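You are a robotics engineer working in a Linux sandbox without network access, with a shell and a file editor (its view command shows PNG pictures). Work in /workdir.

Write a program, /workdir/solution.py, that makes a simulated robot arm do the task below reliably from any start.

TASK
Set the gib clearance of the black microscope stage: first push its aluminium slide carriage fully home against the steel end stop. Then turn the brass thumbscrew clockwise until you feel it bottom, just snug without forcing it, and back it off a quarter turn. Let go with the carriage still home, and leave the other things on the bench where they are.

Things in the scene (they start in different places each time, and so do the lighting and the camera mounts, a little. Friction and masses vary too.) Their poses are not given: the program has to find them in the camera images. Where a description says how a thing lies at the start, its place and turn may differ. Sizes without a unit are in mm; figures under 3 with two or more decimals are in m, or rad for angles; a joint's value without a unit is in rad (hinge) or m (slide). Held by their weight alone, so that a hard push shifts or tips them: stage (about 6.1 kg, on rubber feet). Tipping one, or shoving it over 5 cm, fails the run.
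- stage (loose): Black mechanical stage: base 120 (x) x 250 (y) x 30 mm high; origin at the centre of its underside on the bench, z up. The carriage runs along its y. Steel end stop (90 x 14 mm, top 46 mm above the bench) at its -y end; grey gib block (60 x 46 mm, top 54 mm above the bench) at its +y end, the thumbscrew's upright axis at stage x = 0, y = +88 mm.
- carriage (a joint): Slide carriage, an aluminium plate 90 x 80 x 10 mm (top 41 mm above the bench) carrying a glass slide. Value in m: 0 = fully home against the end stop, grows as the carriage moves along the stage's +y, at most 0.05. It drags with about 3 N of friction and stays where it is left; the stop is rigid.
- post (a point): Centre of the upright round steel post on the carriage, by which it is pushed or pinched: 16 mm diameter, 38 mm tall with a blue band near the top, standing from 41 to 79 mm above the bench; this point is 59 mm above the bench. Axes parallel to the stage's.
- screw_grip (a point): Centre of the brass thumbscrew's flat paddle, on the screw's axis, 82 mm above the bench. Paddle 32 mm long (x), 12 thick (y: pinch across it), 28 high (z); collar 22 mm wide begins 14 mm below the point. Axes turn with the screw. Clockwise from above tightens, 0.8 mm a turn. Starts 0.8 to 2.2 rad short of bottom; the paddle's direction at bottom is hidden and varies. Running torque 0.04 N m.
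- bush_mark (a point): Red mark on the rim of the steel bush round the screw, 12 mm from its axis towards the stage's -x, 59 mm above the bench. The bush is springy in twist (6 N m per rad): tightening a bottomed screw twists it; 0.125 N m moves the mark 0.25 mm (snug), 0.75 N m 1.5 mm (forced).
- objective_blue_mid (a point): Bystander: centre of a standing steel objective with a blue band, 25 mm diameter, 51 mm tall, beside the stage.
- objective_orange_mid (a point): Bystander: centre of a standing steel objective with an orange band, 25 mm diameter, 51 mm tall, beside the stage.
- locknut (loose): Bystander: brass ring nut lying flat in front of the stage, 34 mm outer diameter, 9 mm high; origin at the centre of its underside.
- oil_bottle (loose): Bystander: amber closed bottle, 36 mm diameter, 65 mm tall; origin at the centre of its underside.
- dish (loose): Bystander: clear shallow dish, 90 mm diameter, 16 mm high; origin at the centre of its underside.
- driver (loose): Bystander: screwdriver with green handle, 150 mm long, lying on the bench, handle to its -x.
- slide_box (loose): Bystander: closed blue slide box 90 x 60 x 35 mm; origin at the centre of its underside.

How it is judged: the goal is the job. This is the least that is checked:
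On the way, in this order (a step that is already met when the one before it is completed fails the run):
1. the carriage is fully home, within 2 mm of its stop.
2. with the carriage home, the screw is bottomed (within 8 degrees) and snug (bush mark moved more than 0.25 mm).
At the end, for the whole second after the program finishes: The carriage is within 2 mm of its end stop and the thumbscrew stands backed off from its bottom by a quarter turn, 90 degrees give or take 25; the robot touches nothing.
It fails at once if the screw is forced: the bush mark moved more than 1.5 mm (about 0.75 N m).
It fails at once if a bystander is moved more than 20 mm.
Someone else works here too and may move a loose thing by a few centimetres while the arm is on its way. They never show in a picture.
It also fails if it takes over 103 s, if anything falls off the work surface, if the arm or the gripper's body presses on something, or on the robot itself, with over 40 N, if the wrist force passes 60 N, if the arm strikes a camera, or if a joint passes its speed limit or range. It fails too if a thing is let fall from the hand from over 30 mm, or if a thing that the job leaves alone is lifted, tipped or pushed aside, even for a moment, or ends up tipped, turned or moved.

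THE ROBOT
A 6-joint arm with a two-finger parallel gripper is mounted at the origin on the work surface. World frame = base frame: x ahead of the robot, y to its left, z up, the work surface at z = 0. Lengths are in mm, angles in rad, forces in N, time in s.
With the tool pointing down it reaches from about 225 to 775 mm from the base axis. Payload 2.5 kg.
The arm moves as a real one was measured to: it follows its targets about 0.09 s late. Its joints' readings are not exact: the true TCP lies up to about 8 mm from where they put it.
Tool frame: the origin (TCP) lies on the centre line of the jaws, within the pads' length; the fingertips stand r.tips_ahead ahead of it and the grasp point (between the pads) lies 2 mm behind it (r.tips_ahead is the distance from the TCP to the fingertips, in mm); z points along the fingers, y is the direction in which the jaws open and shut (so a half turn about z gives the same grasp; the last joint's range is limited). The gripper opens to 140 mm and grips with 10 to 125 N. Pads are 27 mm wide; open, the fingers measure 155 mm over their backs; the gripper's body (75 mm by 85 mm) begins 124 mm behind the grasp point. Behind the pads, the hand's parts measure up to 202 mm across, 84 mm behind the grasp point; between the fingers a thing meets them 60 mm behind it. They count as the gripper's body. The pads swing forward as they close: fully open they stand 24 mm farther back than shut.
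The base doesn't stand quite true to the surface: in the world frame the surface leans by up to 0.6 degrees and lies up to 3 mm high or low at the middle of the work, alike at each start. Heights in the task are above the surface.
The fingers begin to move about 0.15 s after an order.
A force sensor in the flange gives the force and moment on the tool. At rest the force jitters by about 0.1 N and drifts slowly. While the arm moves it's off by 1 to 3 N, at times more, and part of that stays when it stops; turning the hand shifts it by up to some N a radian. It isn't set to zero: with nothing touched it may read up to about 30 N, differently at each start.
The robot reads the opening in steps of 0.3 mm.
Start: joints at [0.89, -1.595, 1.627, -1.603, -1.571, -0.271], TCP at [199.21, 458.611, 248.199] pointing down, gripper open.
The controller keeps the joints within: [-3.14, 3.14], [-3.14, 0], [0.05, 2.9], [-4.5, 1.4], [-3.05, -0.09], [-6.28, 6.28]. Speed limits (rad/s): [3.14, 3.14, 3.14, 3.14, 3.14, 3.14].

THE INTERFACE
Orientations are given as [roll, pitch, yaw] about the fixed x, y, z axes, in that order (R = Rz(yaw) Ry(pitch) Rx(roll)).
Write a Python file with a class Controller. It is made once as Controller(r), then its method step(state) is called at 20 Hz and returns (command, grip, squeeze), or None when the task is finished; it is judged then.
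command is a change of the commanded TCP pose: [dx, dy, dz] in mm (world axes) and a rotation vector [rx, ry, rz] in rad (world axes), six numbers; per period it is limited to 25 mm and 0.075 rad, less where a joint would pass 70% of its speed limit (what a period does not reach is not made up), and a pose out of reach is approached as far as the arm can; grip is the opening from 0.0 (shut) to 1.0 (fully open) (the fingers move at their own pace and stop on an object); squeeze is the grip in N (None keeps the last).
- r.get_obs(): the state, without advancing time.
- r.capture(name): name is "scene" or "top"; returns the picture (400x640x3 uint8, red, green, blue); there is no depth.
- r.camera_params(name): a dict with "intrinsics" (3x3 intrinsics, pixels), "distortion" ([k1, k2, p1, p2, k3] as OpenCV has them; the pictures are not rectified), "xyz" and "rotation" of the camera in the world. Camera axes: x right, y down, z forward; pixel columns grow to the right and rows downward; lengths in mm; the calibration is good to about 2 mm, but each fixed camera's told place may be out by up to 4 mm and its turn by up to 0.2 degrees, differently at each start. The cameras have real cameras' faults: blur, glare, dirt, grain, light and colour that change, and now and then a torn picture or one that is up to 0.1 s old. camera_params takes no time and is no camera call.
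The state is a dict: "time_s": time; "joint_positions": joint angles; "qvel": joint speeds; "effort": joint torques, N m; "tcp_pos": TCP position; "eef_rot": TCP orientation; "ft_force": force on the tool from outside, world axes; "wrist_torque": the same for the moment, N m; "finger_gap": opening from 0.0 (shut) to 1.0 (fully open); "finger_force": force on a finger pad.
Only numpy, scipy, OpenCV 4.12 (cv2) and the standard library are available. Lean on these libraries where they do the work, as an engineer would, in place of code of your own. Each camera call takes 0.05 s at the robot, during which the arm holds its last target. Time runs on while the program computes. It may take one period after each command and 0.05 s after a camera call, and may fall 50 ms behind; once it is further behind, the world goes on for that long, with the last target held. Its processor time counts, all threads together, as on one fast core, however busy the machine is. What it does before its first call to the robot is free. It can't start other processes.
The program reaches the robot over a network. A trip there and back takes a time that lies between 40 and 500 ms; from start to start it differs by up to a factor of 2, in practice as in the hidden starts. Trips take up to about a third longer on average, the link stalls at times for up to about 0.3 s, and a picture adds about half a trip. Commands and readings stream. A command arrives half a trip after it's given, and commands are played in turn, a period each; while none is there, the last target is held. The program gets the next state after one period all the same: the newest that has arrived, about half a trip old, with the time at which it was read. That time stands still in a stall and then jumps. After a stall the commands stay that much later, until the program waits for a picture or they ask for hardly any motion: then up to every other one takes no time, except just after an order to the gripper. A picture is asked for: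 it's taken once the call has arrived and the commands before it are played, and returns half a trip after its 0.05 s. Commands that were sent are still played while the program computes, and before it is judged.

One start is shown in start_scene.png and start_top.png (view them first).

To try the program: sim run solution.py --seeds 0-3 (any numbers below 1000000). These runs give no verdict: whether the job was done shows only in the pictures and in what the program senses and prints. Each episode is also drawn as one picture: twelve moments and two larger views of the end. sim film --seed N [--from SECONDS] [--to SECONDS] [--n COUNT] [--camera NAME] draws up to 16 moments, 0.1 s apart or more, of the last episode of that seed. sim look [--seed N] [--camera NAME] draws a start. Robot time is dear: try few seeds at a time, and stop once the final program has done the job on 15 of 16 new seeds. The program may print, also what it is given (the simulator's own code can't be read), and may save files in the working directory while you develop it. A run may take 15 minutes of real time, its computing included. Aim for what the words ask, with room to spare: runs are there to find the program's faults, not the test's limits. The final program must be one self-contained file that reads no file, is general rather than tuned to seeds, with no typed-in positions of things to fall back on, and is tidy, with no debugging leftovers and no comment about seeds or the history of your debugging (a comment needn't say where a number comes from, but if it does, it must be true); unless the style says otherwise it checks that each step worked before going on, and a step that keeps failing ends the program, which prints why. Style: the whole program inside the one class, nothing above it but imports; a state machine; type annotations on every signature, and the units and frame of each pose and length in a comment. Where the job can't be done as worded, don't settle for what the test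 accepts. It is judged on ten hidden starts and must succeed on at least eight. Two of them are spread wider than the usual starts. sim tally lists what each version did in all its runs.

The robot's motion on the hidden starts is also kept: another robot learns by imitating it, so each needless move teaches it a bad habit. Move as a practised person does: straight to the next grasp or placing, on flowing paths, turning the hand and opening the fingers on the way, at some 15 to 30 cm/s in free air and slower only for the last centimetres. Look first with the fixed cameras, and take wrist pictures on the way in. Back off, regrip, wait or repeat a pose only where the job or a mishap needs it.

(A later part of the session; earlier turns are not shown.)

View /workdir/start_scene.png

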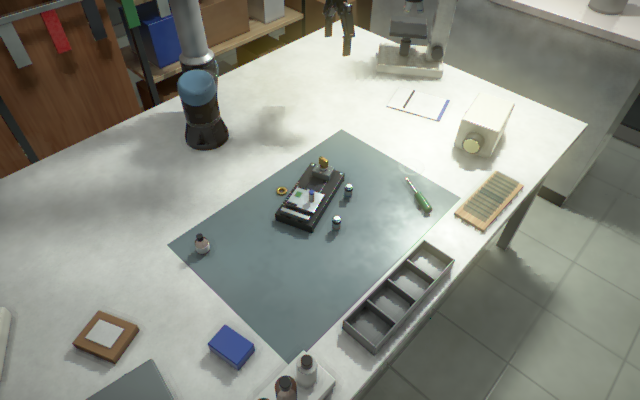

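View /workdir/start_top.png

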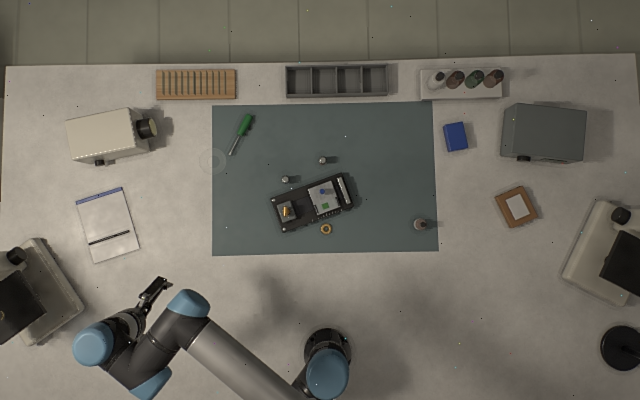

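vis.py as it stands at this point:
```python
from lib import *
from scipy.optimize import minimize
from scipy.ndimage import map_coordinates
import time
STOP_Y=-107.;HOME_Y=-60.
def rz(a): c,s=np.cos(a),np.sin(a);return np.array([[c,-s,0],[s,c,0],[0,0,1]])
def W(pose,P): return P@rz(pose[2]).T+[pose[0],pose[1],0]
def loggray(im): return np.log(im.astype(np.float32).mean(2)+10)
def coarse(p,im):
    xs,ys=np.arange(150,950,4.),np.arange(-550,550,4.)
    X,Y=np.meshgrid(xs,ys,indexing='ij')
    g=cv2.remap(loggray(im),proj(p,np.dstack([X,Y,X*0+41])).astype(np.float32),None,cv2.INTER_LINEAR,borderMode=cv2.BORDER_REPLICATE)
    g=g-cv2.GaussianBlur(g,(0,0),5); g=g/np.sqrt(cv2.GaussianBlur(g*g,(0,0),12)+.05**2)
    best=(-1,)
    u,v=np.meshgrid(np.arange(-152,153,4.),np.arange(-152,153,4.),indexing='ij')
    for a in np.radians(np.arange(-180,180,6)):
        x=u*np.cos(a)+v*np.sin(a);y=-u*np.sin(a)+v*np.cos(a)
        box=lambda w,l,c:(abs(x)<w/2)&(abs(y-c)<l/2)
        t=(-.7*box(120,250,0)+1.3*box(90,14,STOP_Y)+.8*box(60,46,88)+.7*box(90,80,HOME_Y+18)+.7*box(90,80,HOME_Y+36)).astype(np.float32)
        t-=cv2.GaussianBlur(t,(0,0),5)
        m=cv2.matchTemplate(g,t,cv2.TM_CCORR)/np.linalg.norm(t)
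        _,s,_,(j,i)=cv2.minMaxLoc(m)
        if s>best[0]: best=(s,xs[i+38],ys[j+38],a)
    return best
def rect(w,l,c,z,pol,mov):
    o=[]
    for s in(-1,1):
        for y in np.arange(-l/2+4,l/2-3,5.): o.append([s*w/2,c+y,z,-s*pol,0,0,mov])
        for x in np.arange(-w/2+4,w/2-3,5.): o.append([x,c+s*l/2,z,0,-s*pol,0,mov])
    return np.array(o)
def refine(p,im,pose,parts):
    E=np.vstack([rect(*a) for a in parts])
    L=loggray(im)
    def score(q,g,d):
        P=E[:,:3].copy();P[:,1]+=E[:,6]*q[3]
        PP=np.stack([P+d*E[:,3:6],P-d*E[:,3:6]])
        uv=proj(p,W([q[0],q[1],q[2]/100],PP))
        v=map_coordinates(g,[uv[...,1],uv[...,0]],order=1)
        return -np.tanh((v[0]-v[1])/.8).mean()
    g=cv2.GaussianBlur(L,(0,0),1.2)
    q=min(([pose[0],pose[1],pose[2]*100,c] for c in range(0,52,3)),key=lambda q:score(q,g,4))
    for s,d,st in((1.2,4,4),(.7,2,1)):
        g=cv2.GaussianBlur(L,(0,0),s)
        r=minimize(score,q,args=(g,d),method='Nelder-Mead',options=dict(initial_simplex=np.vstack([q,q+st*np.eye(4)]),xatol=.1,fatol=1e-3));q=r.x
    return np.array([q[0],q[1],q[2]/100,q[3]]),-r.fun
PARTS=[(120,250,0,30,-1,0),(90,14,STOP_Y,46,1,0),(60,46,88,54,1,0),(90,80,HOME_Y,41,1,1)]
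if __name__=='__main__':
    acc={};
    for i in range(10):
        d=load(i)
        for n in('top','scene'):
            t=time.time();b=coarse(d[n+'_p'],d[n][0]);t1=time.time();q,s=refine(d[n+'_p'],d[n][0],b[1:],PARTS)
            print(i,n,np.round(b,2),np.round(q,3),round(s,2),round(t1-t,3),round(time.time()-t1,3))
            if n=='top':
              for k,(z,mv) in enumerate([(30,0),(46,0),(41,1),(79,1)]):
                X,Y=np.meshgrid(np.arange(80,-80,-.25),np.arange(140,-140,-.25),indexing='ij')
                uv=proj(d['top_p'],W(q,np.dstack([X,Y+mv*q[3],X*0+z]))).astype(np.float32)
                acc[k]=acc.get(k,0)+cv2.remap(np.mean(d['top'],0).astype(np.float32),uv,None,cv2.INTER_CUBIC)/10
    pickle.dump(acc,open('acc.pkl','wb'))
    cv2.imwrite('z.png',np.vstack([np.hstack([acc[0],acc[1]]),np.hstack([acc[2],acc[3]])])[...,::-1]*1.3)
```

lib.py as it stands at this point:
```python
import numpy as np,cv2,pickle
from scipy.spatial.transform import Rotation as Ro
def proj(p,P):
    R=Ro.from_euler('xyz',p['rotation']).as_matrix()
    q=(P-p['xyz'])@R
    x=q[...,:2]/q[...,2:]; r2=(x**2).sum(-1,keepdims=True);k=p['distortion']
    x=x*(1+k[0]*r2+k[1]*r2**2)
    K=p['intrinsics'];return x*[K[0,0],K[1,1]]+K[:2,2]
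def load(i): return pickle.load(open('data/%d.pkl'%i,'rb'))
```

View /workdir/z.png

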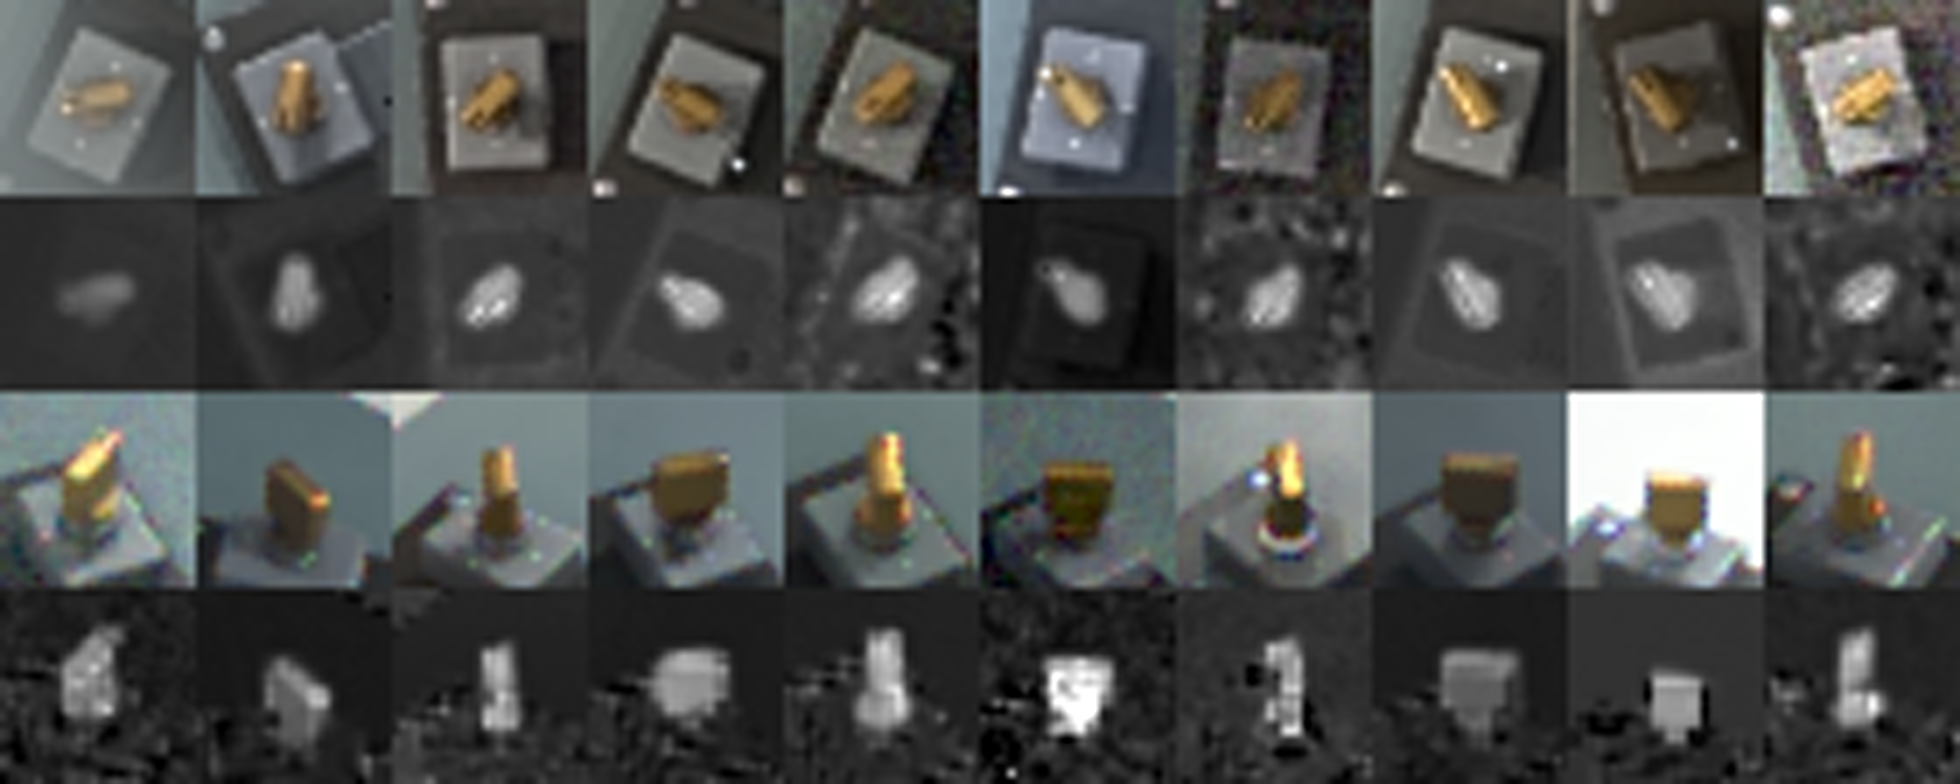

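```bash
cd /workdir; cat > solution.py <<'E'
from typing import Any, Callable, Optional

import cv2
import numpy as np
from scipy.ndimage import map_coordinates
from scipy.optimize import minimize
from scipy.spatial.transform import Rotation


class Controller:
    """Pushes the stage's carriage home, snugs the thumbscrew and backs it off a quarter turn.

    Lengths are in mm, angles in rad, forces in N, torques in N m and times in s.
    World frame: the robot's base, z up. Stage frame: centre of the stage's underside, z up.
    Hand pose:  [x, y, z, yaw], the TCP in the world frame, fingers down, yaw of the tool's x.
    Stage pose: [x, y, yaw, travel], the stage in the world frame and its carriage's travel.
    """

    PERIOD = 0.05
    CAMERAS = ("top", "scene")

    # The stage (mm, stage frame; parts of the carriage with the carriage home).
    STOP_Y = -110.0
    CARRIAGE_Y = -63.0
    POST = np.array([20.0, -63.0])
    POST_RADIUS = 8.0
    SCREW = np.array([0.0, 88.0])
    PADDLE_THICKNESS = 12.0

    # The hand (mm).
    FULL_OPENING = 140.0
    FINGER_THICKNESS = 7.5
    PADDLE_OPENING = 56.0
    # Heights of the fingertips (mm, world z).
    CLEAR_Z = 125.0
    PUSH_Z = 60.0
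    PINCH_Z = 79.0
    RUN_UP = 20.0

    def __init__(self, r: Any) -> None:
        self.r = r
        self.cameras = {name: r.camera_params(name) for name in self.CAMERAS}
        self.probes = self.edge_probes()
        self.state: Optional[Callable[[], None]] = self.survey
        self.obs = r.get_obs()
        self.target = self.hand()
        self.path: list[np.ndarray] = []
        self.opening = self.FULL_OPENING
        self.squeeze = 20.0
        self.history: list[np.ndarray] = []
        self.zero = np.zeros(4)
        self.entered = 0.0
        self.tries: dict[str, int] = {}
        self.fits = {}

    # ---------------------------------------------------------------- vision

    @staticmethod
    def turn(angle: float) -> np.ndarray:
        """Rotation matrix in the plane."""
        return np.array([[np.cos(angle), -np.sin(angle)], [np.sin(angle), np.cos(angle)]])

    def to_world(self, pose: np.ndarray, points: np.ndarray) -> np.ndarray:
        """Stage-frame points (xy or xyz, mm) in the world frame."""
        world = np.array(points, float)
        world[..., :2] = world[..., :2] @ self.turn(pose[2]).T + pose[:2]
        return world

    def project(self, camera: str, points: np.ndarray) -> np.ndarray:
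        """Pixels (column, row) of world points (mm)."""
        c = self.cameras[camera]
        rays = (points - c["xyz"]) @ Rotation.from_euler("xyz", c["rotation"]).as_matrix()
        pixels, _ = cv2.projectPoints(rays.reshape(-1, 1, 3), np.zeros(3), np.zeros(3),
                                      np.asarray(c["intrinsics"]), np.asarray(c["distortion"]))
        return pixels.reshape(*points.shape[:-1], 2)

    @staticmethod
    def channels(picture: np.ndarray) -> np.ndarray:
        """Brightness, yellowness and greenness on a log scale, where light only adds an offset."""
        mix = np.array([[0.33, 0.34, 0.33], [0.6, 0.4, -1.0], [-0.75, 1.5, -0.75]], np.float32)
        return cv2.transform(np.log(picture.astype(np.float32) + 12), mix)

    def edge_probes(self) -> dict[str, np.ndarray]:
        """Points along the stage's visible edges (mm, stage frame), with the contrast expected."""
        rows = []
        # centre x, centre y, width, length, top, foot, channel, inside minus outside, on carriage
        for x, y, w, l, top, foot, channel, sign, slides in (
                (0, 0, 120, 250, 30, 2, 0, -0.7, 0),
                (0, self.STOP_Y, 90, 14, 46, 46, 0, 1, 0),
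                (*self.SCREW, 60, 46, 54, 54, 0, 1, 0),
                (0, self.CARRIAGE_Y, 90, 80, 41, 41, 0, 1, 1),
                (-25.5, self.CARRIAGE_Y + 5.5, 18, 22, 42, 42, 2, 2, 1)):
            for s in (-1, 1):
                for t in np.linspace(-1, 1, l // 5) * (l / 2 - 4):
                    rows.append([x + s * w / 2, y + t, top, s, 0, 0, foot, channel, sign, slides])
                for t in np.linspace(-1, 1, w // 5) * (w / 2 - 4):
                    rows.append([x + t, y + s * l / 2, top, 0, s, 0, foot, channel, sign, slides])
        for a in np.linspace(0, 2 * np.pi, 12, endpoint=False):
            normal = self.turn(a)[:, 0]
            rows.append([*(self.POST + self.POST_RADIUS * normal), 77, *normal, 0, 77, 1, -2, 1])
        table = np.array(rows, float)
        return {"point": table[:, :3], "normal": table[:, 3:6], "foot": table[:, 6],
                "channel": table[:, 7], "weight": table[:, 8], "slides": table[:, 9]}

    def probe_pairs(self, camera: str, pose: np.ndarray, span: float) -> np.ndarray:
        """World points `span` mm inside and outside each edge, shape (2, probes, 3)."""
        p = self.probes
        eye = (self.cameras[camera]["xyz"][:2] - pose[:2]) @ self.turn(pose[2])
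        point = p["point"].copy()
        facing = ((eye - point[:, :2]) * p["normal"][:, :2]).sum(1) > 0
        point[facing, 2] = p["foot"][facing]
        point[:, 1] += p["slides"] * pose[3]
        return self.to_world(pose, np.stack([point - span * p["normal"], point + span * p["normal"]]))

    def search(self, camera: str, image: np.ndarray, centre: np.ndarray, reach: tuple[float, float],
               yaws: np.ndarray, travels: tuple[float, ...]) -> np.ndarray:
        """Rough stage pose within `reach` (mm, world x and y) of `centre`, by template matching."""
        cell, half, level = 5.0, 36, 41.0
        xs, ys = (c + cell * np.arange(-half - r // cell, half + r // cell + 1)
                  for c, r in zip(centre, reach))
        grid = np.stack(np.meshgrid(xs, ys, [level], indexing="ij"), -1)[:, :, 0]
        flat = cv2.remap(cv2.GaussianBlur(image, (0, 0), 0.7),
                         self.project(camera, grid).astype(np.float32), None, cv2.INTER_LINEAR,
                         borderMode=cv2.BORDER_REPLICATE)
        flat = np.tanh((flat - cv2.GaussianBlur(flat, (0, 0), 4)) / 0.3)
        eye = self.cameras[camera]["xyz"]
        best, found = -np.inf, np.zeros(4)
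        for yaw in yaws:
            template = np.zeros((2 * half + 1, 2 * half + 1, 3), np.float32)
            for travel in travels:
                pairs = self.probe_pairs(camera, np.array([*centre, yaw, travel]), cell)
                seen = eye + (pairs - eye) * (level - eye[2]) / (pairs[..., 2:] - eye[2])
                cells = np.clip(np.rint((seen[..., :2] - centre) / cell).astype(int) + half, 0, 2 * half)
                np.add.at(template, (cells[..., 0], cells[..., 1], self.probes["channel"].astype(int)),
                          np.outer([1, -1], self.probes["weight"]))
            _, score, _, (j, i) = cv2.minMaxLoc(cv2.matchTemplate(flat, template, cv2.TM_CCORR))
            if score > best:
                best, found = score, np.array([xs[i + half], ys[j + half], yaw, np.mean(travels)])
        return found

    def refine(self, camera: str, image: np.ndarray, pose: np.ndarray) -> tuple[np.ndarray, float]:
        """The stage pose near `pose` whose edges show best, and their mean contrast (0 to 1)."""
        weight = self.probes["weight"]
        channel = np.tile(self.probes["channel"], (2, 1))

        def cost(q: np.ndarray, smooth: np.ndarray, span: float) -> float:
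            pixels = self.project(camera, self.probe_pairs(camera, q, span))
            inner, outer = map_coordinates(smooth, [pixels[..., 1], pixels[..., 0], channel], order=1)
            return -float(np.tanh((inner - outer) / 0.5) @ weight / np.abs(weight).sum())

        smooth = cv2.GaussianBlur(image, (0, 0), 0.9)
        pose = min((np.array([*pose[:3], t]) for t in range(0, 52, 3)), key=lambda q: cost(q, smooth, 4.0))
        for span, step in ((5.0, 4.0), (2.5, 1.5)):
            simplex = np.vstack([pose, pose + step * np.diag([1, 1, 0.01, 1])])
            result = minimize(cost, pose, (smooth, span), "Nelder-Mead",
                              options={"initial_simplex": simplex, "xatol": 0.2, "fatol": 1e-3})
            pose = result.x
        return pose, -result.fun

    def paddle_match(self, camera: str, image: np.ndarray, pose: np.ndarray, angles: np.ndarray) -> np.ndarray:
        """How well the brass in the picture matches the paddle at each angle (stage frame)."""
        half, slack, zoom = 11, 2, 4
        u, v = np.rint(self.project(camera, self.to_world(pose, np.array([*self.SCREW, 80.0])))).astype(int)
        size = 2 * (half + slack) + 1
        patch = cv2.resize(cv2.getRectSubPix(image[..., 1].copy(), (size, size), (float(u), float(v))),
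                           None, fx=zoom, fy=zoom)
        ring = [11 * self.turn(a)[:, 0] for a in np.linspace(0, 2 * np.pi, 12, endpoint=False)]
        collar = np.array([[*(self.SCREW + p), z] for p in ring for z in (63, 68)])
        scores = []
        for angle in angles:
            paddle = np.array([[*(self.SCREW + self.turn(angle) @ (x, y)), z]
                               for x in (-16, 16) for y in (-6, 6) for z in (68, 96)])
            mask = np.zeros(((2 * half + 1) * zoom,) * 2, np.float32)
            for part in (paddle, collar):
                pixels = (self.project(camera, self.to_world(pose, part)) - (u, v) + half + 0.5) * zoom - 0.5
                cv2.fillConvexPoly(mask, cv2.convexHull(np.rint(pixels).astype(np.int32)), 1.0)
            mask = cv2.GaussianBlur(mask, (0, 0), 0.7 * zoom)
            scores.append(cv2.matchTemplate(patch, mask, cv2.TM_CCOEFF_NORMED).max())
        return np.array(scores)
E
cat > tv.py <<'E'
import cv2,numpy as np,time,pickle,sys
cv2.setNumThreads(1)
from solution import Controller
np.set_printoptions(suppress=True,precision=3,linewidth=200)
C=Controller.__new__(Controller);C.probes=C.edge_probes()
ang=np.radians(np.arange(0,180,4));o=[]
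def go(tag,ims,reach):
    t=time.time()
    top,sc=C.channels(ims[0]),C.channels(ims[1])
    g=C.search('top',top,np.array([525.,0]),(250,400),np.radians(np.arange(-180,180,7.5)),(12,26,40));t1=time.time()
    a,sa=C.refine('top',top,g);t2=time.time()
    g=C.search('scene',sc,a[:2]+np.random.uniform(-30,30,2),reach,a[2]+np.radians(np.arange(-17,20,5)),(a[3],));t3=time.time()
    b,sb=C.refine('scene',sc,g);t4=time.time()
    m1=C.paddle_match('top',top,a,ang);m2=C.paddle_match('scene',sc,b,ang)
    print(tag,a,round(sa,2),b-a,round(sb,2),'pad',m1.argmax()*4,m2.argmax()*4,(m1+m2).argmax()*4,np.array([m1.max(),m2.max()]),np.diff([t,t1,t2,t3,t4,time.time()]).round(2))
for i in range(10):
    d=pickle.load(open('data/%d.pkl'%i,'rb'));C.cameras={n:d[n+'_p'] for n in C.CAMERAS}
    go(i,[d['top'][0],d['scene'][0]],(70,70))
for s in range(100,140):
    go(s,[cv2.imread('looks/%s_%d.png'%(n,s))[...,::-1] for n in C.CAMERAS],(150,150))
E
python3 tv.py
```

```text
0 [530.79  -36.759  -0.439  19.958] 0.51 [-8.423  1.559  0.002 -0.503] 0.46 pad 128 136 136 [0.954 0.913] [1.61 0.1  0.12 0.09 0.67]
1 [631.883 138.167   0.403  35.661] 0.48 [ 5.529 -9.985 -0.002  1.216] 0.39 pad 144 136 140 [0.942 0.887] [1.83 0.08 0.11 0.09 0.52]
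2 [449.959  12.595   0.07   37.762] 0.61 [ 1.256  0.82   0.012 -1.104] 0.51 pad 132 132 132 [0.951 0.919] [2.23 0.13 0.14 0.1  0.48]
3 [514.895  47.66   -0.381  46.562] 0.61 [-1.693  2.775  0.001 -0.235] 0.46 pad 80 64 80 [0.943 0.921] [1.42 0.08 0.12 0.09 0.54]
4 [624.041 -63.048  -0.364  38.247] 0.62 [-4.681  1.799  0.005 -1.187] 0.54 pad 152 156 152 [0.873 0.95 ] [2.19 0.09 0.11 0.09 0.6 ]
5 [489.646 122.222  -0.198  31.679] 0.54 [ 0.501 -4.014  0.005  0.022] 0.47 pad 56 100 48 [0.952 0.884] [2.06 0.12 0.14 0.11 0.65]
6 [518.874 -85.845  -0.11   29.518] 0.61 [ 2.821  2.944  0.002 -0.615] 0.47 pad 144 144 144 [0.903 0.822] [1.67 0.12 0.13 0.13 0.59]
7 [477.091  36.936  -0.246  16.133] 0.62 [-0.719  3.612  0.    -0.971] 0.43 pad 52 52 52 [0.961 0.922] [1.88 0.11 0.15 0.12 0.63]
8 [429.44  225.321   0.256  19.673] 0.6 [ 7.462 -4.209  0.012 -0.422] 0.43 pad 28 136 28 [0.874 0.851] [1.64 0.1  0.13 0.15 0.6 ]
9 [518.901 -79.414   0.247  31.37 ] 0.56 [-5.328  0.928  0.003 -0.509] 0.53 pad 116 120 116 [0.9   0.919] [1.42 0.1  0.13 0.12 0.56]
100 [522.803 145.751  -0.415  23.821] 0.59 [20.307 -9.443 -0.011  0.033] 0.35 pad 80 96 84 [0.939 0.835] [1.61 0.08 0.16 0.09 0.56]
101 [590.124 -64.319   0.044  47.885] 0.58 [-8.646 34.707 -0.03  -2.632] 0.53 pad 124 128 124 [0.954 0.867] [2.02 0.13 0.22 0.13 0.73]
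102 [624.392 -13.547   0.092  26.005] 0.6 [-5.603 -8.76   0.005 -1.969] 0.52 pad 116 112 116 [0.956 0.879] [1.63 0.08 0.16 0.09 0.53]
103 [571.353  56.107   0.309  24.364] 0.58 [-11.831  -1.728  -0.005  -1.4  ] 0.51 pad 92 96 96 [0.948 0.94 ] [1.44 0.09 0.15 0.1  0.55]
104 [496.718 -53.82   -0.37   28.296] 0.58 [-30.154  22.522   0.024  -1.314] 0.46 pad 68 64 64 [0.969 0.936] [1.37 0.08 0.14 0.08 0.49]
105 [522.245 119.951  -0.034  36.073] 0.57 [-4.374 34.3    0.038 -1.226] 0.5 pad 96 116 108 [0.963 0.893] [1.81 0.14 0.19 0.09 0.47]
106 [609.586 -75.877  -0.028  22.175] 0.59 [-13.699  33.89    0.003  -0.765] 0.58 pad 100 108 108 [0.948 0.88 ] [1.42 0.13 0.16 0.09 0.58]
107 [509.189 -79.169   0.19   20.88 ] 0.61 [-28.283   7.746   0.046  -1.618] 0.49 pad 0 156 164 [0.953 0.9  ] [1.45 0.14 0.17 0.12 0.75]
108 [474.381 -36.08   -0.188  28.068] 0.55 [16.877 41.676  0.011 -1.033] 0.54 pad 4 172 176 [0.969 0.952] [1.77 0.18 0.23 0.16 0.81]
109 [523.874 -21.361  -0.201  32.08 ] 0.59 [-15.871  25.821   0.031  -1.605] 0.53 pad 52 48 48 [0.964 0.928] [1.95 0.09 0.15 0.1  0.6 ]
110 [535.72   35.584  -0.022  17.252] 0.58 [ 8.651 36.576  0.041 -0.605] 0.44 pad 132 128 128 [0.962 0.808] [1.44 0.11 0.17 0.12 0.57]
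111 [ 593.061 -150.113    0.131   40.916] 0.58 [-1.335 22.467 -0.014 -1.248] 0.58 pad 8 168 176 [0.953 0.922] [1.55 0.11 0.18 0.13 0.58]
112 [637.561  47.975  -0.471  27.977] 0.57 [-42.908  46.556   0.018  -0.199] 0.44 pad 32 8 20 [0.936 0.902] [1.4  0.09 0.15 0.1  0.57]
113 [ 477.351 -190.42     0.073   42.857] 0.58 [14.428 48.25  -0.055 -2.202] 0.53 pad 92 112 108 [0.967 0.929] [1.49 0.12 0.18 0.14 0.63]
114 [ 468.752 -214.194    0.143   39.287] 0.53 [-4.156 23.295  0.042 -0.115] 0.5 pad 28 40 36 [0.964 0.904] [1.61 0.09 0.21 0.11 0.62]
115 [573.535  65.784   0.28   21.039] 0.46 [-6.514  9.727 -0.    -1.635] 0.5 pad 104 112 112 [0.901 0.916] [1.79 0.1  0.16 0.12 0.48]
116 [489.804  30.002   0.407  41.127] 0.39 [-7.52  27.365 -0.058  0.463] 0.47 pad 120 116 116 [0.949 0.911] [1.32 0.08 0.14 0.08 0.45]
117 [525.425 -35.802  -0.147  40.502] 0.63 [18.64  23.91  -0.01  -0.703] 0.53 pad 160 148 152 [0.935 0.911] [1.26 0.08 0.15 0.07 0.47]
118 [677.604 106.704  -0.251  28.705] 0.51 [-15.496  55.066  -0.054   1.505] 0.43 pad 172 156 160 [0.924 0.922] [1.32 0.08 0.17 0.13 0.55]
119 [624.223  -3.828  -0.341  36.125] 0.54 [-18.023  57.337  -0.009  -0.874] 0.25 pad 72 56 72 [0.959 0.795] [1.34 0.09 0.16 0.09 0.47]
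120 [ 525.817 -177.693    0.121   38.148] 0.59 [-7.947 25.902  0.023 -0.696] 0.58 pad 20 176 8 [0.882 0.935] [1.35 0.08 0.15 0.08 0.49]
121 [497.622 -35.319   0.063  32.519] 0.62 [16.327 25.284 -0.034 -1.571] 0.46 pad 32 172 32 [0.95  0.886] [1.6  0.14 0.19 0.14 0.75]
122 [ 571.32  -200.858   -0.264   27.658] 0.59 [-15.906  52.45   -0.035  -0.867] 0.43 pad 60 52 52 [0.96  0.912] [1.33 0.09 0.14 0.08 0.46]
123 [ 580.527 -204.39    -0.309   21.974] 0.26 [13.785  6.681  0.038  0.609] 0.38 pad 168 164 164 [0.939 0.896] [1.26 0.08 0.14 0.08 0.46]
124 [598.32  -15.307  -0.328  30.59 ] 0.59 [-6.845 65.544  0.021 -0.06 ] 0.47 pad 56 176 56 [0.956 0.872] [1.26 0.08 0.14 0.08 0.47]
125 [561.842  90.896  -0.289  38.76 ] 0.42 [-4.36  35.058  0.006 -1.07 ] 0.5 pad 132 136 136 [0.915 0.926] [1.36 0.07 0.14 0.08 0.45]
126 [467.022 174.878   0.417  15.999] 0.59 [-41.823  40.966   0.002   2.702] 0.37 pad 152 144 148 [0.952 0.932] [1.32 0.08 0.15 0.09 0.45]
127 [624.796 -77.504   0.332  33.507] 0.46 [33.838 11.956  0.02  -0.491] 0.42 pad 164 148 156 [0.956 0.874] [1.31 0.1  0.15 0.1  0.46]
128 [503.314  31.225  -0.107  15.699] 0.6 [-43.595  42.856   0.023   0.835] 0.22 pad 4 176 4 [0.949 0.688] [1.29 0.08 0.15 0.08 0.47]
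129 [ 637.195 -138.866    0.351   24.18 ] 0.56 [ 5.405 26.754 -0.019 -2.437] 0.56 pad 12 168 8 [0.94  0.902] [1.47 0.09 0.14 0.08 0.54]
130 [454.811  14.073  -0.125  24.146] 0.62 [18.629 22.768 -0.032 -0.185] 0.41 pad 44 24 44 [0.966 0.926] [1.82 0.14 0.17 0.1  0.66]
131 [534.213  63.592  -0.353  37.278] 0.64 [-5.901 25.434  0.037 -2.187] 0.45 pad 88 104 92 [0.945 0.909] [1.46 0.08 0.17 0.1  0.62]
132 [571.769  61.486   0.343  29.944] 0.56 [-3.986 25.744 -0.008  1.79 ] 0.42 pad 64 80 76 [0.948 0.89 ] [1.47 0.09 0.15 0.1  0.52]
133 [515.787 -71.054   0.054  17.663] 0.6 [30.755 52.9   -0.019 -1.116] 0.52 pad 140 136 136 [0.973 0.908] [1.32 0.09 0.14 0.07 0.46]
134 [501.563  43.011   0.236  18.16 ] 0.56 [13.814  1.494 -0.027 -1.18 ] 0.49 pad 84 100 92 [0.853 0.903] [1.46 0.1  0.16 0.1  0.51]
135 [594.856 -68.096   0.419  43.24 ] 0.57 [ 8.477 13.682  0.022 -1.514] 0.48 pad 56 72 64 [0.957 0.936] [1.29 0.1  0.15 0.08 0.48]
136 [ 632.879 -202.903   -0.138   33.752] 0.56 [-16.132  17.467   0.001  -1.804] 0.54 pad 116 128 128 [0.966 0.914] [1.3  0.09 0.14 0.07 0.52]
137 [ 551.538 -132.665    0.104   29.679] 0.55 [-16.777  46.43    0.023  -0.107] 0.45 pad 8 160 4 [0.966 0.872] [1.38 0.1  0.18 0.11 0.49]
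138 [551.433  48.802   0.385  33.533] 0.65 [-6.671  6.316  0.005 -1.894] 0.43 pad 120 124 120 [0.931 0.814] [1.26 0.07 0.14 0.08 0.47]
139 [501.629 104.305  -0.434  37.192] 0.59 [-28.565  29.357   0.034  -0.471] 0.42 pad 36 12 28 [0.949 0.942] [1.31 0.09 0.15 0.09 0.49]
```

```bash
cd /workdir; python3 - <<'E'
s=open('solution.py').read()
a=s.index('        pixels, _ = cv2.projectPoints');b=s.index('    @staticmethod\n    def channels')
s=s[:a]+'''        x, y = rays[..., 0] / rays[..., 2], rays[..., 1] / rays[..., 2]
        k1, k2, p1, p2, k3 = c["distortion"]
        r2 = x * x + y * y
        gain = 1 + r2 * (k1 + r2 * (k2 + r2 * k3)) + 2 * (p1 * y + p2 * x)
        bent = np.stack([x * gain + p2 * r2, y * gain + p1 * r2], -1)
        return bent @ c["intrinsics"][:2, :2].T + c["intrinsics"][:2, 2]

'''+s[b:]
s=s.replace('''@ Rotation.from_euler("xyz", c["rotation"]).as_matrix()''','@ c["axes"]')
s=s.replace('''        self.probes = self.edge_probes()
''','''        for camera in self.cameras.values():
            camera["axes"] = Rotation.from_euler("xyz", camera["rotation"]).as_matrix()
        self.probes = self.edge_probes()
''')
s=s.replace('half, slack, zoom = 11, 2, 4','half, slack, zoom = 11, 1, 3')
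open('solution.py','w').write(s)
s=open('tv.py').read()
s=s.replace("    go(i,[","    for c in C.cameras.values(): c['axes']=Rotation.from_euler('xyz',c['rotation']).as_matrix()\n    go(i,[").replace('import Controller','import Controller,Rotation')
s=s.replace("    print(tag","""    r=[]
    for n,im,q in(('top',ims[0],a),('scene',ims[1],b)):
        u,v=C.project(n,C.to_world(q,np.array([0,88,82.]))).round().astype(int)
        z=cv2.resize(np.ascontiguousarray(im[v-11:v+12,u-11:u+12,::-1]),None,fx=8,fy=8,interpolation=cv2.INTER_CUBIC)
        for m,col in((m1,(0,0,255)),(m1+m2,(255,255,0))):
            P=np.array([[*(C.SCREW+C.turn(ang[m.argmax()])@(x,0)),96] for x in(-30,30)])
            p=((C.project(n,C.to_world(q,P))-(u,v)+11.5)*8).astype(int);cv2.line(z,tuple(p[0]),tuple(p[1]),col,1)
        r.append(z)
    o.append(np.vstack(r))
    print(tag""")
s+="cv2.imwrite('z.png',np.vstack([np.hstack(o[i*10:i*10+10]) for i in range(1,5)]))\n"
open('tv.py','w').write(s)
E
python3 tv.py | tail -4
```

View /workdir/z.png

```text
136 [ 632.879 -202.903   -0.138   33.752] 0.56 [-16.078  17.495   0.     -1.82 ] 0.54 pad 116 124 124 [0.957 0.91 ] [1.32 0.05 0.15 0.04 0.33]
137 [ 551.538 -132.665    0.104   29.679] 0.55 [-16.744  46.469   0.023  -0.228] 0.45 pad 12 160 8 [0.961 0.865] [1.28 0.04 0.13 0.04 0.3 ]
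138 [551.433  48.802   0.385  33.533] 0.65 [-6.676  6.203  0.004 -1.903] 0.43 pad 120 124 120 [0.927 0.807] [1.27 0.07 0.21 0.09 0.32]
139 [501.629 104.305  -0.434  37.192] 0.59 [-28.586  29.347   0.034  -0.501] 0.42 pad 32 8 24 [0.948 0.942] [1.89 0.08 0.21 0.07 0.33]
```

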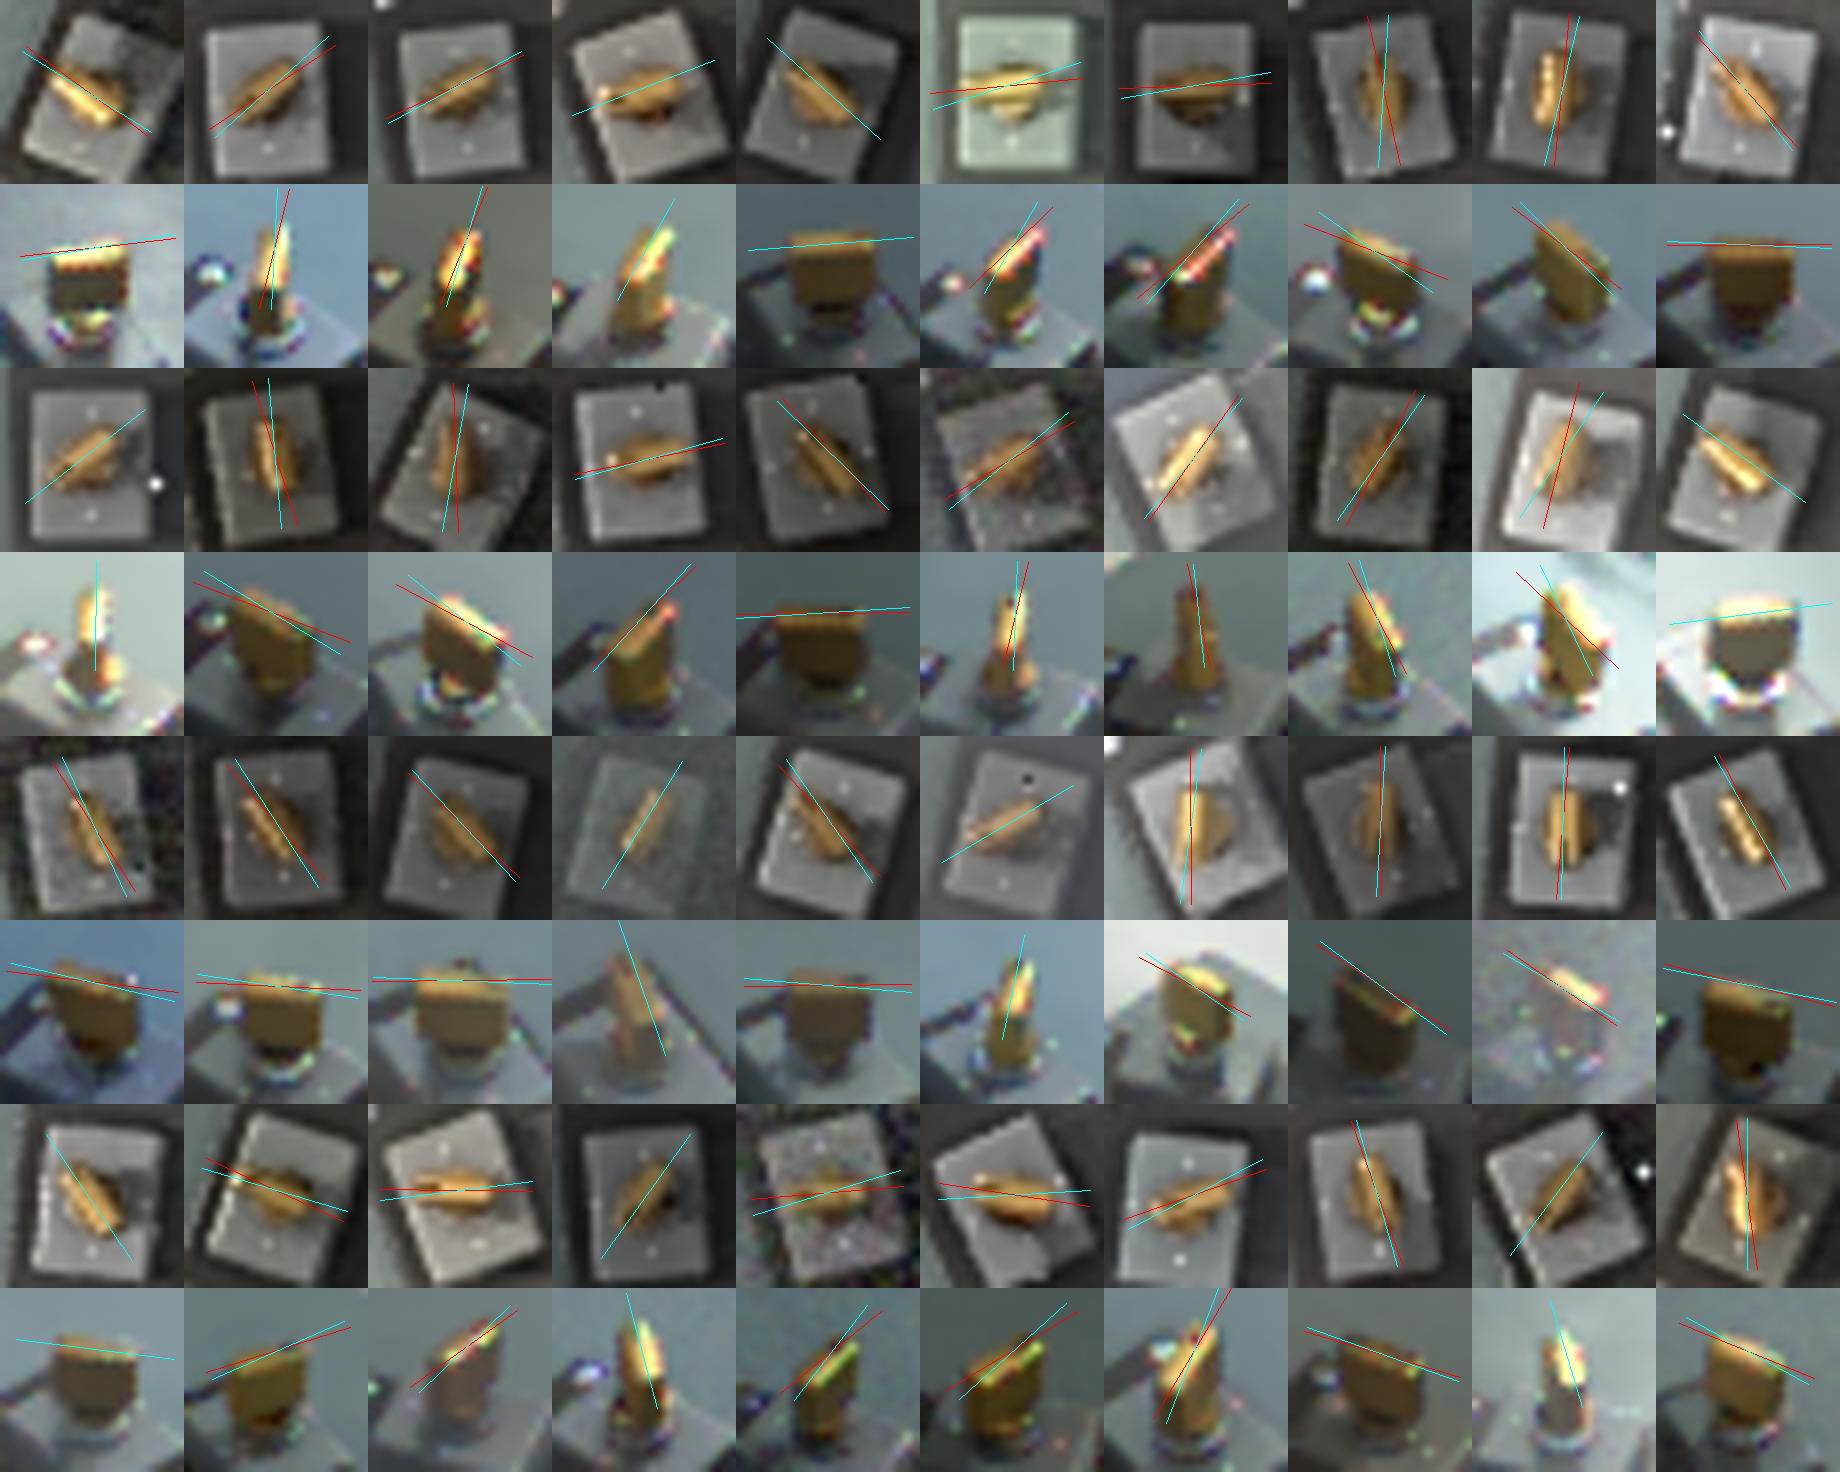

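```bash
cd /workdir; python3 - <<'E'
s=open('solution.py').read()
s=s.replace("cell, half, level = 5.0, 36, 41.0","cell, half, level = 6.0, 29, 41.0")
a=s.index("    def __init__");b=s.index("    # ---------------------------------------------------------------- vision")
s=s[:a]+'''    def __init__(self, r: Any) -> None:
        self.r = r
        self.cameras = {name: dict(r.camera_params(name)) for name in self.CAMERAS}
        for camera in self.cameras.values():
            camera["axes"] = Rotation.from_euler("xyz", camera["rotation"]).as_matrix()
        self.probes = self.edge_probes()
        self.obs = r.get_obs()
        self.target = self.hand()
        self.path: list[np.ndarray] = []
        self.opening = self.FULL_OPENING
        self.squeeze = 20.0
        self.readings: deque[np.ndarray] = deque(maxlen=4)
        self.zero = np.zeros(4)
        self.tries: Counter[str] = Counter()
        self.fits = {}
        self.state: Optional[Callable[[], None]] = None
        self.entered = 0.0
        self.enter(self.survey)

    def step(self, state: dict[str, Any]) -> Optional[tuple[list[float], float, float]]:
        """Runs the current state for one period and sends the change it made to the target."""
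        self.obs = state
        self.readings.append(np.array([*state["ft_force"], state["wrist_torque"][2]]))
        before = self.target.copy()
        if self.state is None:
            return None
        self.state()
        dx, dy, dz, dyaw = self.target - before
        return [dx, dy, dz, 0.0, 0.0, dyaw], self.opening / self.FULL_OPENING, self.squeeze

    def enter(self, state: Optional[Callable[[], None]], path: Sequence[np.ndarray] = ()) -> None:
        self.state, self.path, self.entered = state, list(path), self.obs["time_s"]

    def elapsed(self) -> float:
        return self.obs["time_s"] - self.entered

    def hand(self) -> np.ndarray:
        return np.array([*self.obs["tcp_pos"], self.obs["eef_rot"][2]])

    def lead(self) -> np.ndarray:
        lead = self.target - self.hand()
        lead[3] = self.wrap(lead[3], 2 * np.pi)
        return lead

    @staticmethod
    def wrap(angle: float, period: float) -> float:
        return (angle + period / 2) % period - period / 2

    def tare(self) -> None:
        self.zero = np.mean(self.readings, 0)

    def load(self) -> np.ndarray:
        return np.mean(list(self.readings)[-2:], 0) - self.zero

    def pose_at(self, point: np.ndarray, tips_z: float, angle: float) -> np.ndarray:
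        yaw = self.target[3] + self.wrap(self.stage[2] + angle - self.target[3], np.pi)
        return np.array([*self.to_world(self.stage, point), tips_z + self.r.tips_ahead, yaw])

    def curve(self, poses: Sequence[np.ndarray], speed: float, spin: float = 1.2) -> list[np.ndarray]:
        control = np.array([self.target, *poses])
        points = BPoly(control[:, None], [0, 1])(np.linspace(0, 1, 200))
        steps = np.diff(points, axis=0)
        clock = np.r_[0, np.cumsum(np.hypot(np.linalg.norm(steps[:, :3], axis=1) / speed, steps[:, 3] / spin))]
        ramp = 0.4
        count = int(np.ceil((max(clock[-1], ramp / 2) + ramp) / self.PERIOD))
        t = (np.arange(count) + 0.5) * self.PERIOD
        pace = np.sin(np.minimum(np.minimum(t, t[::-1]) / ramp, 1) * np.pi / 2) ** 2
        when = np.cumsum(pace) / pace.sum() * clock[-1]
        return list(np.stack([np.interp(when, clock, p) for p in points.T], 1))

    def follow(self) -> bool:
        if self.path:
            self.target = self.path.pop(0)
            return False
        return True

    def settled(self) -> bool:
        return self.follow() and np.abs(self.obs["qvel"]).max() < 0.02 and np.linalg.norm(self.lead()[:3]) < 2

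    # ---------------------------------------------------------------- states

    def survey(self) -> None:
        top, scene = (self.channels(self.r.capture(name)) for name in self.CAMERAS)
        guess = self.search("top", top, np.array([500.0, 0.0]), (275, 400), np.radians(np.arange(-180, 180, 10)), (12, 26, 40))
        a, sa = self.refine("top", top, guess)
        b, sb = self.refine("scene", scene, self.search("scene", scene, a[:2], (24, 24), a[2:3], (a[3],)))
        angles = np.radians(np.arange(0, 180, 5))
        match = self.paddle_match("top", top, a, angles) + 0.25 * self.paddle_match("scene", scene, b, angles)
        self.paddle = angles[match.argmax()]
        self.stage = a + (b - a) * [0.4, 0.4, 0, 0]
        self.fits = {"top": a, "scene": b}
        print(a, sa, b, sb, self.paddle)
        self.opening = 0.0
        hover = self.pose_at(self.behind_post(), self.CLEAR_Z, 0)
        self.enter(self.approach, self.curve([hover + (0, 0, 50, 0), hover], 280))

    def behind_post(self) -> np.ndarray:
        return self.POST + (0, self.stage[3] + self.POST_RADIUS + self.FINGER_THICKNESS + self.RUN_UP)

    def look(self) -> None:
        for name in self.CAMERAS:
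            image = self.channels(self.r.capture(name))
            old = self.fits[name]
            new, score = self.refine(name, image, self.search(name, image, old[:2], (70, 70), old[2] + np.radians(np.arange(-20, 21, 5)), (old[3], 0)))
            print(name, new - old, score)
        self.delta = new - old

    def approach(self) -> None:
        if self.follow():
            self.look()
            if np.linalg.norm(self.delta[:2]) > 4:
                self.stage += self.delta
            self.enter(self.lower, self.curve([self.pose_at(self.behind_post(), self.CLEAR_Z, 0), self.pose_at(self.behind_post(), self.PUSH_Z, 0)], 120))

    def lower(self) -> None:
        if self.settled():
            self.tare()
            self.enter(self.push)

    def push(self) -> None:
        along = self.turn(self.stage[2])[:, 1]
        left = (self.target[:2] - self.to_world(self.stage, self.POST)) @ along - self.POST_RADIUS - self.FINGER_THICKNESS
        if self.load()[:2] @ along > 10:
            self.enter(self.press)
            return
        self.target[:2] -= along * self.PERIOD * np.clip(5 + 4 * (left - 12), 5, 40)

    def press(self) -> None:
        if self.elapsed() > 0.8:
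            load = self.load()
            force = load[:2] @ self.turn(self.stage[2])
            across = (1000 * load[3] - force[0] * self.FINGER_THICKNESS) / force[1]
            post = self.hand()[:2] + self.turn(self.stage[2]) @ (across, -self.FINGER_THICKNESS - self.POST_RADIUS)
            shift = post - self.to_world(self.stage, self.POST)
            print("press", force, load, across, shift @ self.turn(self.stage[2]))
            self.stage[:2] += shift
            hover = self.pose_at(self.SCREW, self.CLEAR_Z, self.paddle)
            away = np.array([*self.turn(self.stage[2])[:, 1], 0, 0])
            self.enter(self.cross, self.curve([self.target + 20 * away, self.target + 20 * away + (0, 0, 110, 0), hover + (0, 0, 20, 0), hover], 200))

    def cross(self) -> None:
        if self.hand()[2] > 85 + self.r.tips_ahead:
            self.opening = self.PADDLE_OPENING
        if self.follow():
            self.look()
            self.enter(self.straddle, self.curve([self.pose_at(self.SCREW, self.PINCH_Z, self.paddle)], 100))

    def straddle(self) -> None:
        if self.settled():
            self.tare()
            self.opening = 0.0
            self.enter(self.pinch)

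    def comply(self) -> None:
        force = self.load()[:2]
        size = np.linalg.norm(force)
        self.target[:2] += force / max(size, 1e-6) * min(0.15 * max(size - 2, 0), 5) * self.PERIOD

    def pinch(self) -> None:
        self.comply()
        if self.elapsed() > 2.5:
            self.start = self.target[3]
            self.enter(self.tighten)

    def tighten(self) -> None:
        self.comply()
        if self.load()[3] > 0.25 or self.start - self.target[3] > 2.7:
            self.enter(self.snug)
            return
        self.target[3] -= np.clip(0.06 + self.lead()[3], 0, 0.2 * self.PERIOD)

    def snug(self) -> None:
        if self.elapsed() > 0.7:
            self.start = self.target[3]
            self.enter(self.back_off)

    def back_off(self) -> None:
        self.comply()
        self.target[3] += 0.03
        if self.target[3] - self.start > 1.62:
            self.enter(self.release)

    def release(self) -> None:
        if self.elapsed() > 0.5:
            self.opening = self.PADDLE_OPENING
        if self.elapsed() > 1.2:
            self.enter(self.leave, self.curve([self.target + (0, 0, 80, 0)], 150))

    def leave(self) -> None:
        if self.settled():
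            self.enter(None)

'''+s[b:]
s=s.replace("from typing import Any, Callable, Optional","from collections import Counter, deque\nfrom typing import Any, Callable, Optional, Sequence").replace("from scipy.ndimage","from scipy.interpolate import BPoly\nfrom scipy.ndimage")
open('solution.py','w').write(s)
E
cat > wrap.txt <<'E'


import pickle as _p, os as _os
np.set_printoptions(suppress=True,precision=3,linewidth=200)
_C=Controller
class _R:
    def __init__(s,r): s.r=r;s.pics=[];s.tips_ahead=r.tips_ahead;s.get_obs=r.get_obs;s.camera_params=r.camera_params
    def capture(s,n):
        im=s.r.capture(n);s.pics.append((n,im));return im
class Controller(_C):
    def __init__(s,r):
        s.log=[];s.rr=_R(r);super().__init__(s.rr)
    def step(s,st):
        n=s.state.__name__ if s.state else None
        o=super().step(st)
        s.log.append((n,dict(st),s.target.copy(),s.zero.copy(),s.opening))
        if o is None:
            k='%d'%round(s.cameras['top']['xyz'][0]*100)
            _os.makedirs('/workdir/logs',exist_ok=True)
            _p.dump(dict(log=s.log,pics=s.rr.pics,cams=s.cameras,stage=getattr(s,'stage',None)),open('/workdir/logs/%s.pkl'%k,'wb'));print('log',k)
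        return o
E
cat > plot.py <<'E'
import pickle,sys,numpy as np,cv2
def panel(t,ys,names,st,title,W=950,H=190):
    im=np.full((H,W,3),255,np.uint8);ys=np.array(ys);lo,hi=ys.min(),ys.max()+1e-9
    X=(t-t[0])/(t[-1]-t[0])*(W-60)+55;Y=lambda y:H-12-(y-lo)/(hi-lo)*(H-30)
    for v in np.linspace(lo,hi,5): cv2.putText(im,'%.2f'%v,(0,int(Y(v))+4),0,.4,(0,0,0));cv2.line(im,(55,int(Y(v))),(W,int(Y(v))),(235,235,235))
    if lo<0<hi: cv2.line(im,(55,int(Y(0))),(W,int(Y(0))),(150,150,150))
    for i in range(len(t)):
        if i==0 or st[i]!=st[i-1]: cv2.line(im,(int(X[i]),0),(int(X[i]),H),(200,200,200));cv2.putText(im,str(st[i])[:4],(int(X[i]),H-2),0,.33,(0,0,0));cv2.putText(im,'%.1f'%t[i],(int(X[i]),22),0,.3,(0,0,0))
    for y,c in zip(ys,[(0,0,255),(0,160,0),(255,0,0)]): cv2.polylines(im,[np.c_[X,Y(y)].astype(np.int32)],False,c)
    cv2.putText(im,title,(60,10),0,.4,(0,0,0));return im
cols=[]
for k in sys.argv[1:]:
    d=pickle.load(open('logs/%s.pkl'%k,'rb'));L=[l for l in d['log'] if l[0] not in('survey','approach')]
    t=np.array([l[1]['time_s'] for l in L]);st=[l[0] for l in L];g=lambda n:np.array([l[1][n] for l in L])
    z=np.array([l[3] for l in L]);F=g('ft_force');M=g('wrist_torque');z[(z==0).all(1)]=np.r_[F[0],M[0,2]];F=F-z[:,:3];yaw=g('eef_rot')[:,2];c,s=np.cos(yaw),np.sin(yaw)
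    T=np.array([l[2] for l in L]);P=g('tcp_pos');i0=st.index('pinch') if 'pinch' in st else 0
    cols.append(np.vstack([panel(t,[F[:,0]*c+F[:,1]*s,-F[:,0]*s+F[:,1]*c,F[:,2]],0,st,k+' F hand xyz'),panel(t,[M[:,2]-z[:,3]],0,st,'Mz'),panel(t,[np.unwrap(yaw)],0,st,'yaw'),panel(t,[g('finger_gap')*140,g('finger_force')],0,st,'gap,force'),panel(t,np.clip((P-P[i0]).T,-6,6),0,st,'pos rel pinch')]))
cv2.imwrite('z.png',np.vstack([np.hstack((cols[i:i+2]+[cols[0]*0])[:2]) for i in range(0,len(cols),2)]))
E
cat solution.py wrap.txt > dev.py; sim run dev.py --seeds 0-1
```

```text
seed 0: ran (32.23 s, 0.33 s of it while the program computed)
  peaks (forces smoothed over 0.04 s; joint_speed as a share of its limit): {'wrist_N': 14.97, 'joint_speed': 0.37}
  printed:
    [530.741 -36.785  -0.44   20.106] 0.5074522437941325 [522.381 -35.185  -0.438  19.564] 0.4580734427024839 2.181661564992912
    top [ 0.635 -0.078  0.008 -1.566] 0.1981926001223241
    scene [-0.222  0.085  0.001 -0.376] 0.4547006983111285
    press [ 2.735 14.894] [ 8.817 12.312 -1.776  0.051] 2.0215480946963185 [ 1.968 -5.305]
    top [  2.096  -0.976  -0.029 -18.493] 0.1906392083950282
    scene [ -0.261  -0.13    0.001 -19.414] 0.37260477342648934
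    log 43008
seed 1: ran (34.06 s, 0.45 s of it while the program computed)
  peaks (forces smoothed over 0.04 s; joint_speed as a share of its limit): {'wrist_N': 15.75, 'joint_speed': 0.3}
  printed:
    [631.81  138.106   0.403  35.676] 0.4754032442972176 [637.307 128.294   0.402  36.735] 0.39050207133402814 2.530727415391778
    top [-0.054 -0.292  0.017 -0.885] 0.19259819234977352
    scene [ 0.231 -0.024 -0.005  0.247] 0.3833328450660101
    press [-2.723 14.467] [-8.183 12.237  3.078 -0.013] 0.5152822882622773 [  0.442 -10.395]
    top [ -0.612  -0.769   0.015 -33.98 ] 0.2505090359050187
    scene [ -0.275  -0.26    0.01  -36.677] 0.33013644860082186
    log 41516
seed 0 drawn, picture: /workdir/pics/film_12_0.png
seed 1 drawn, picture: /workdir/pics/film_12_1.png
2 run
```

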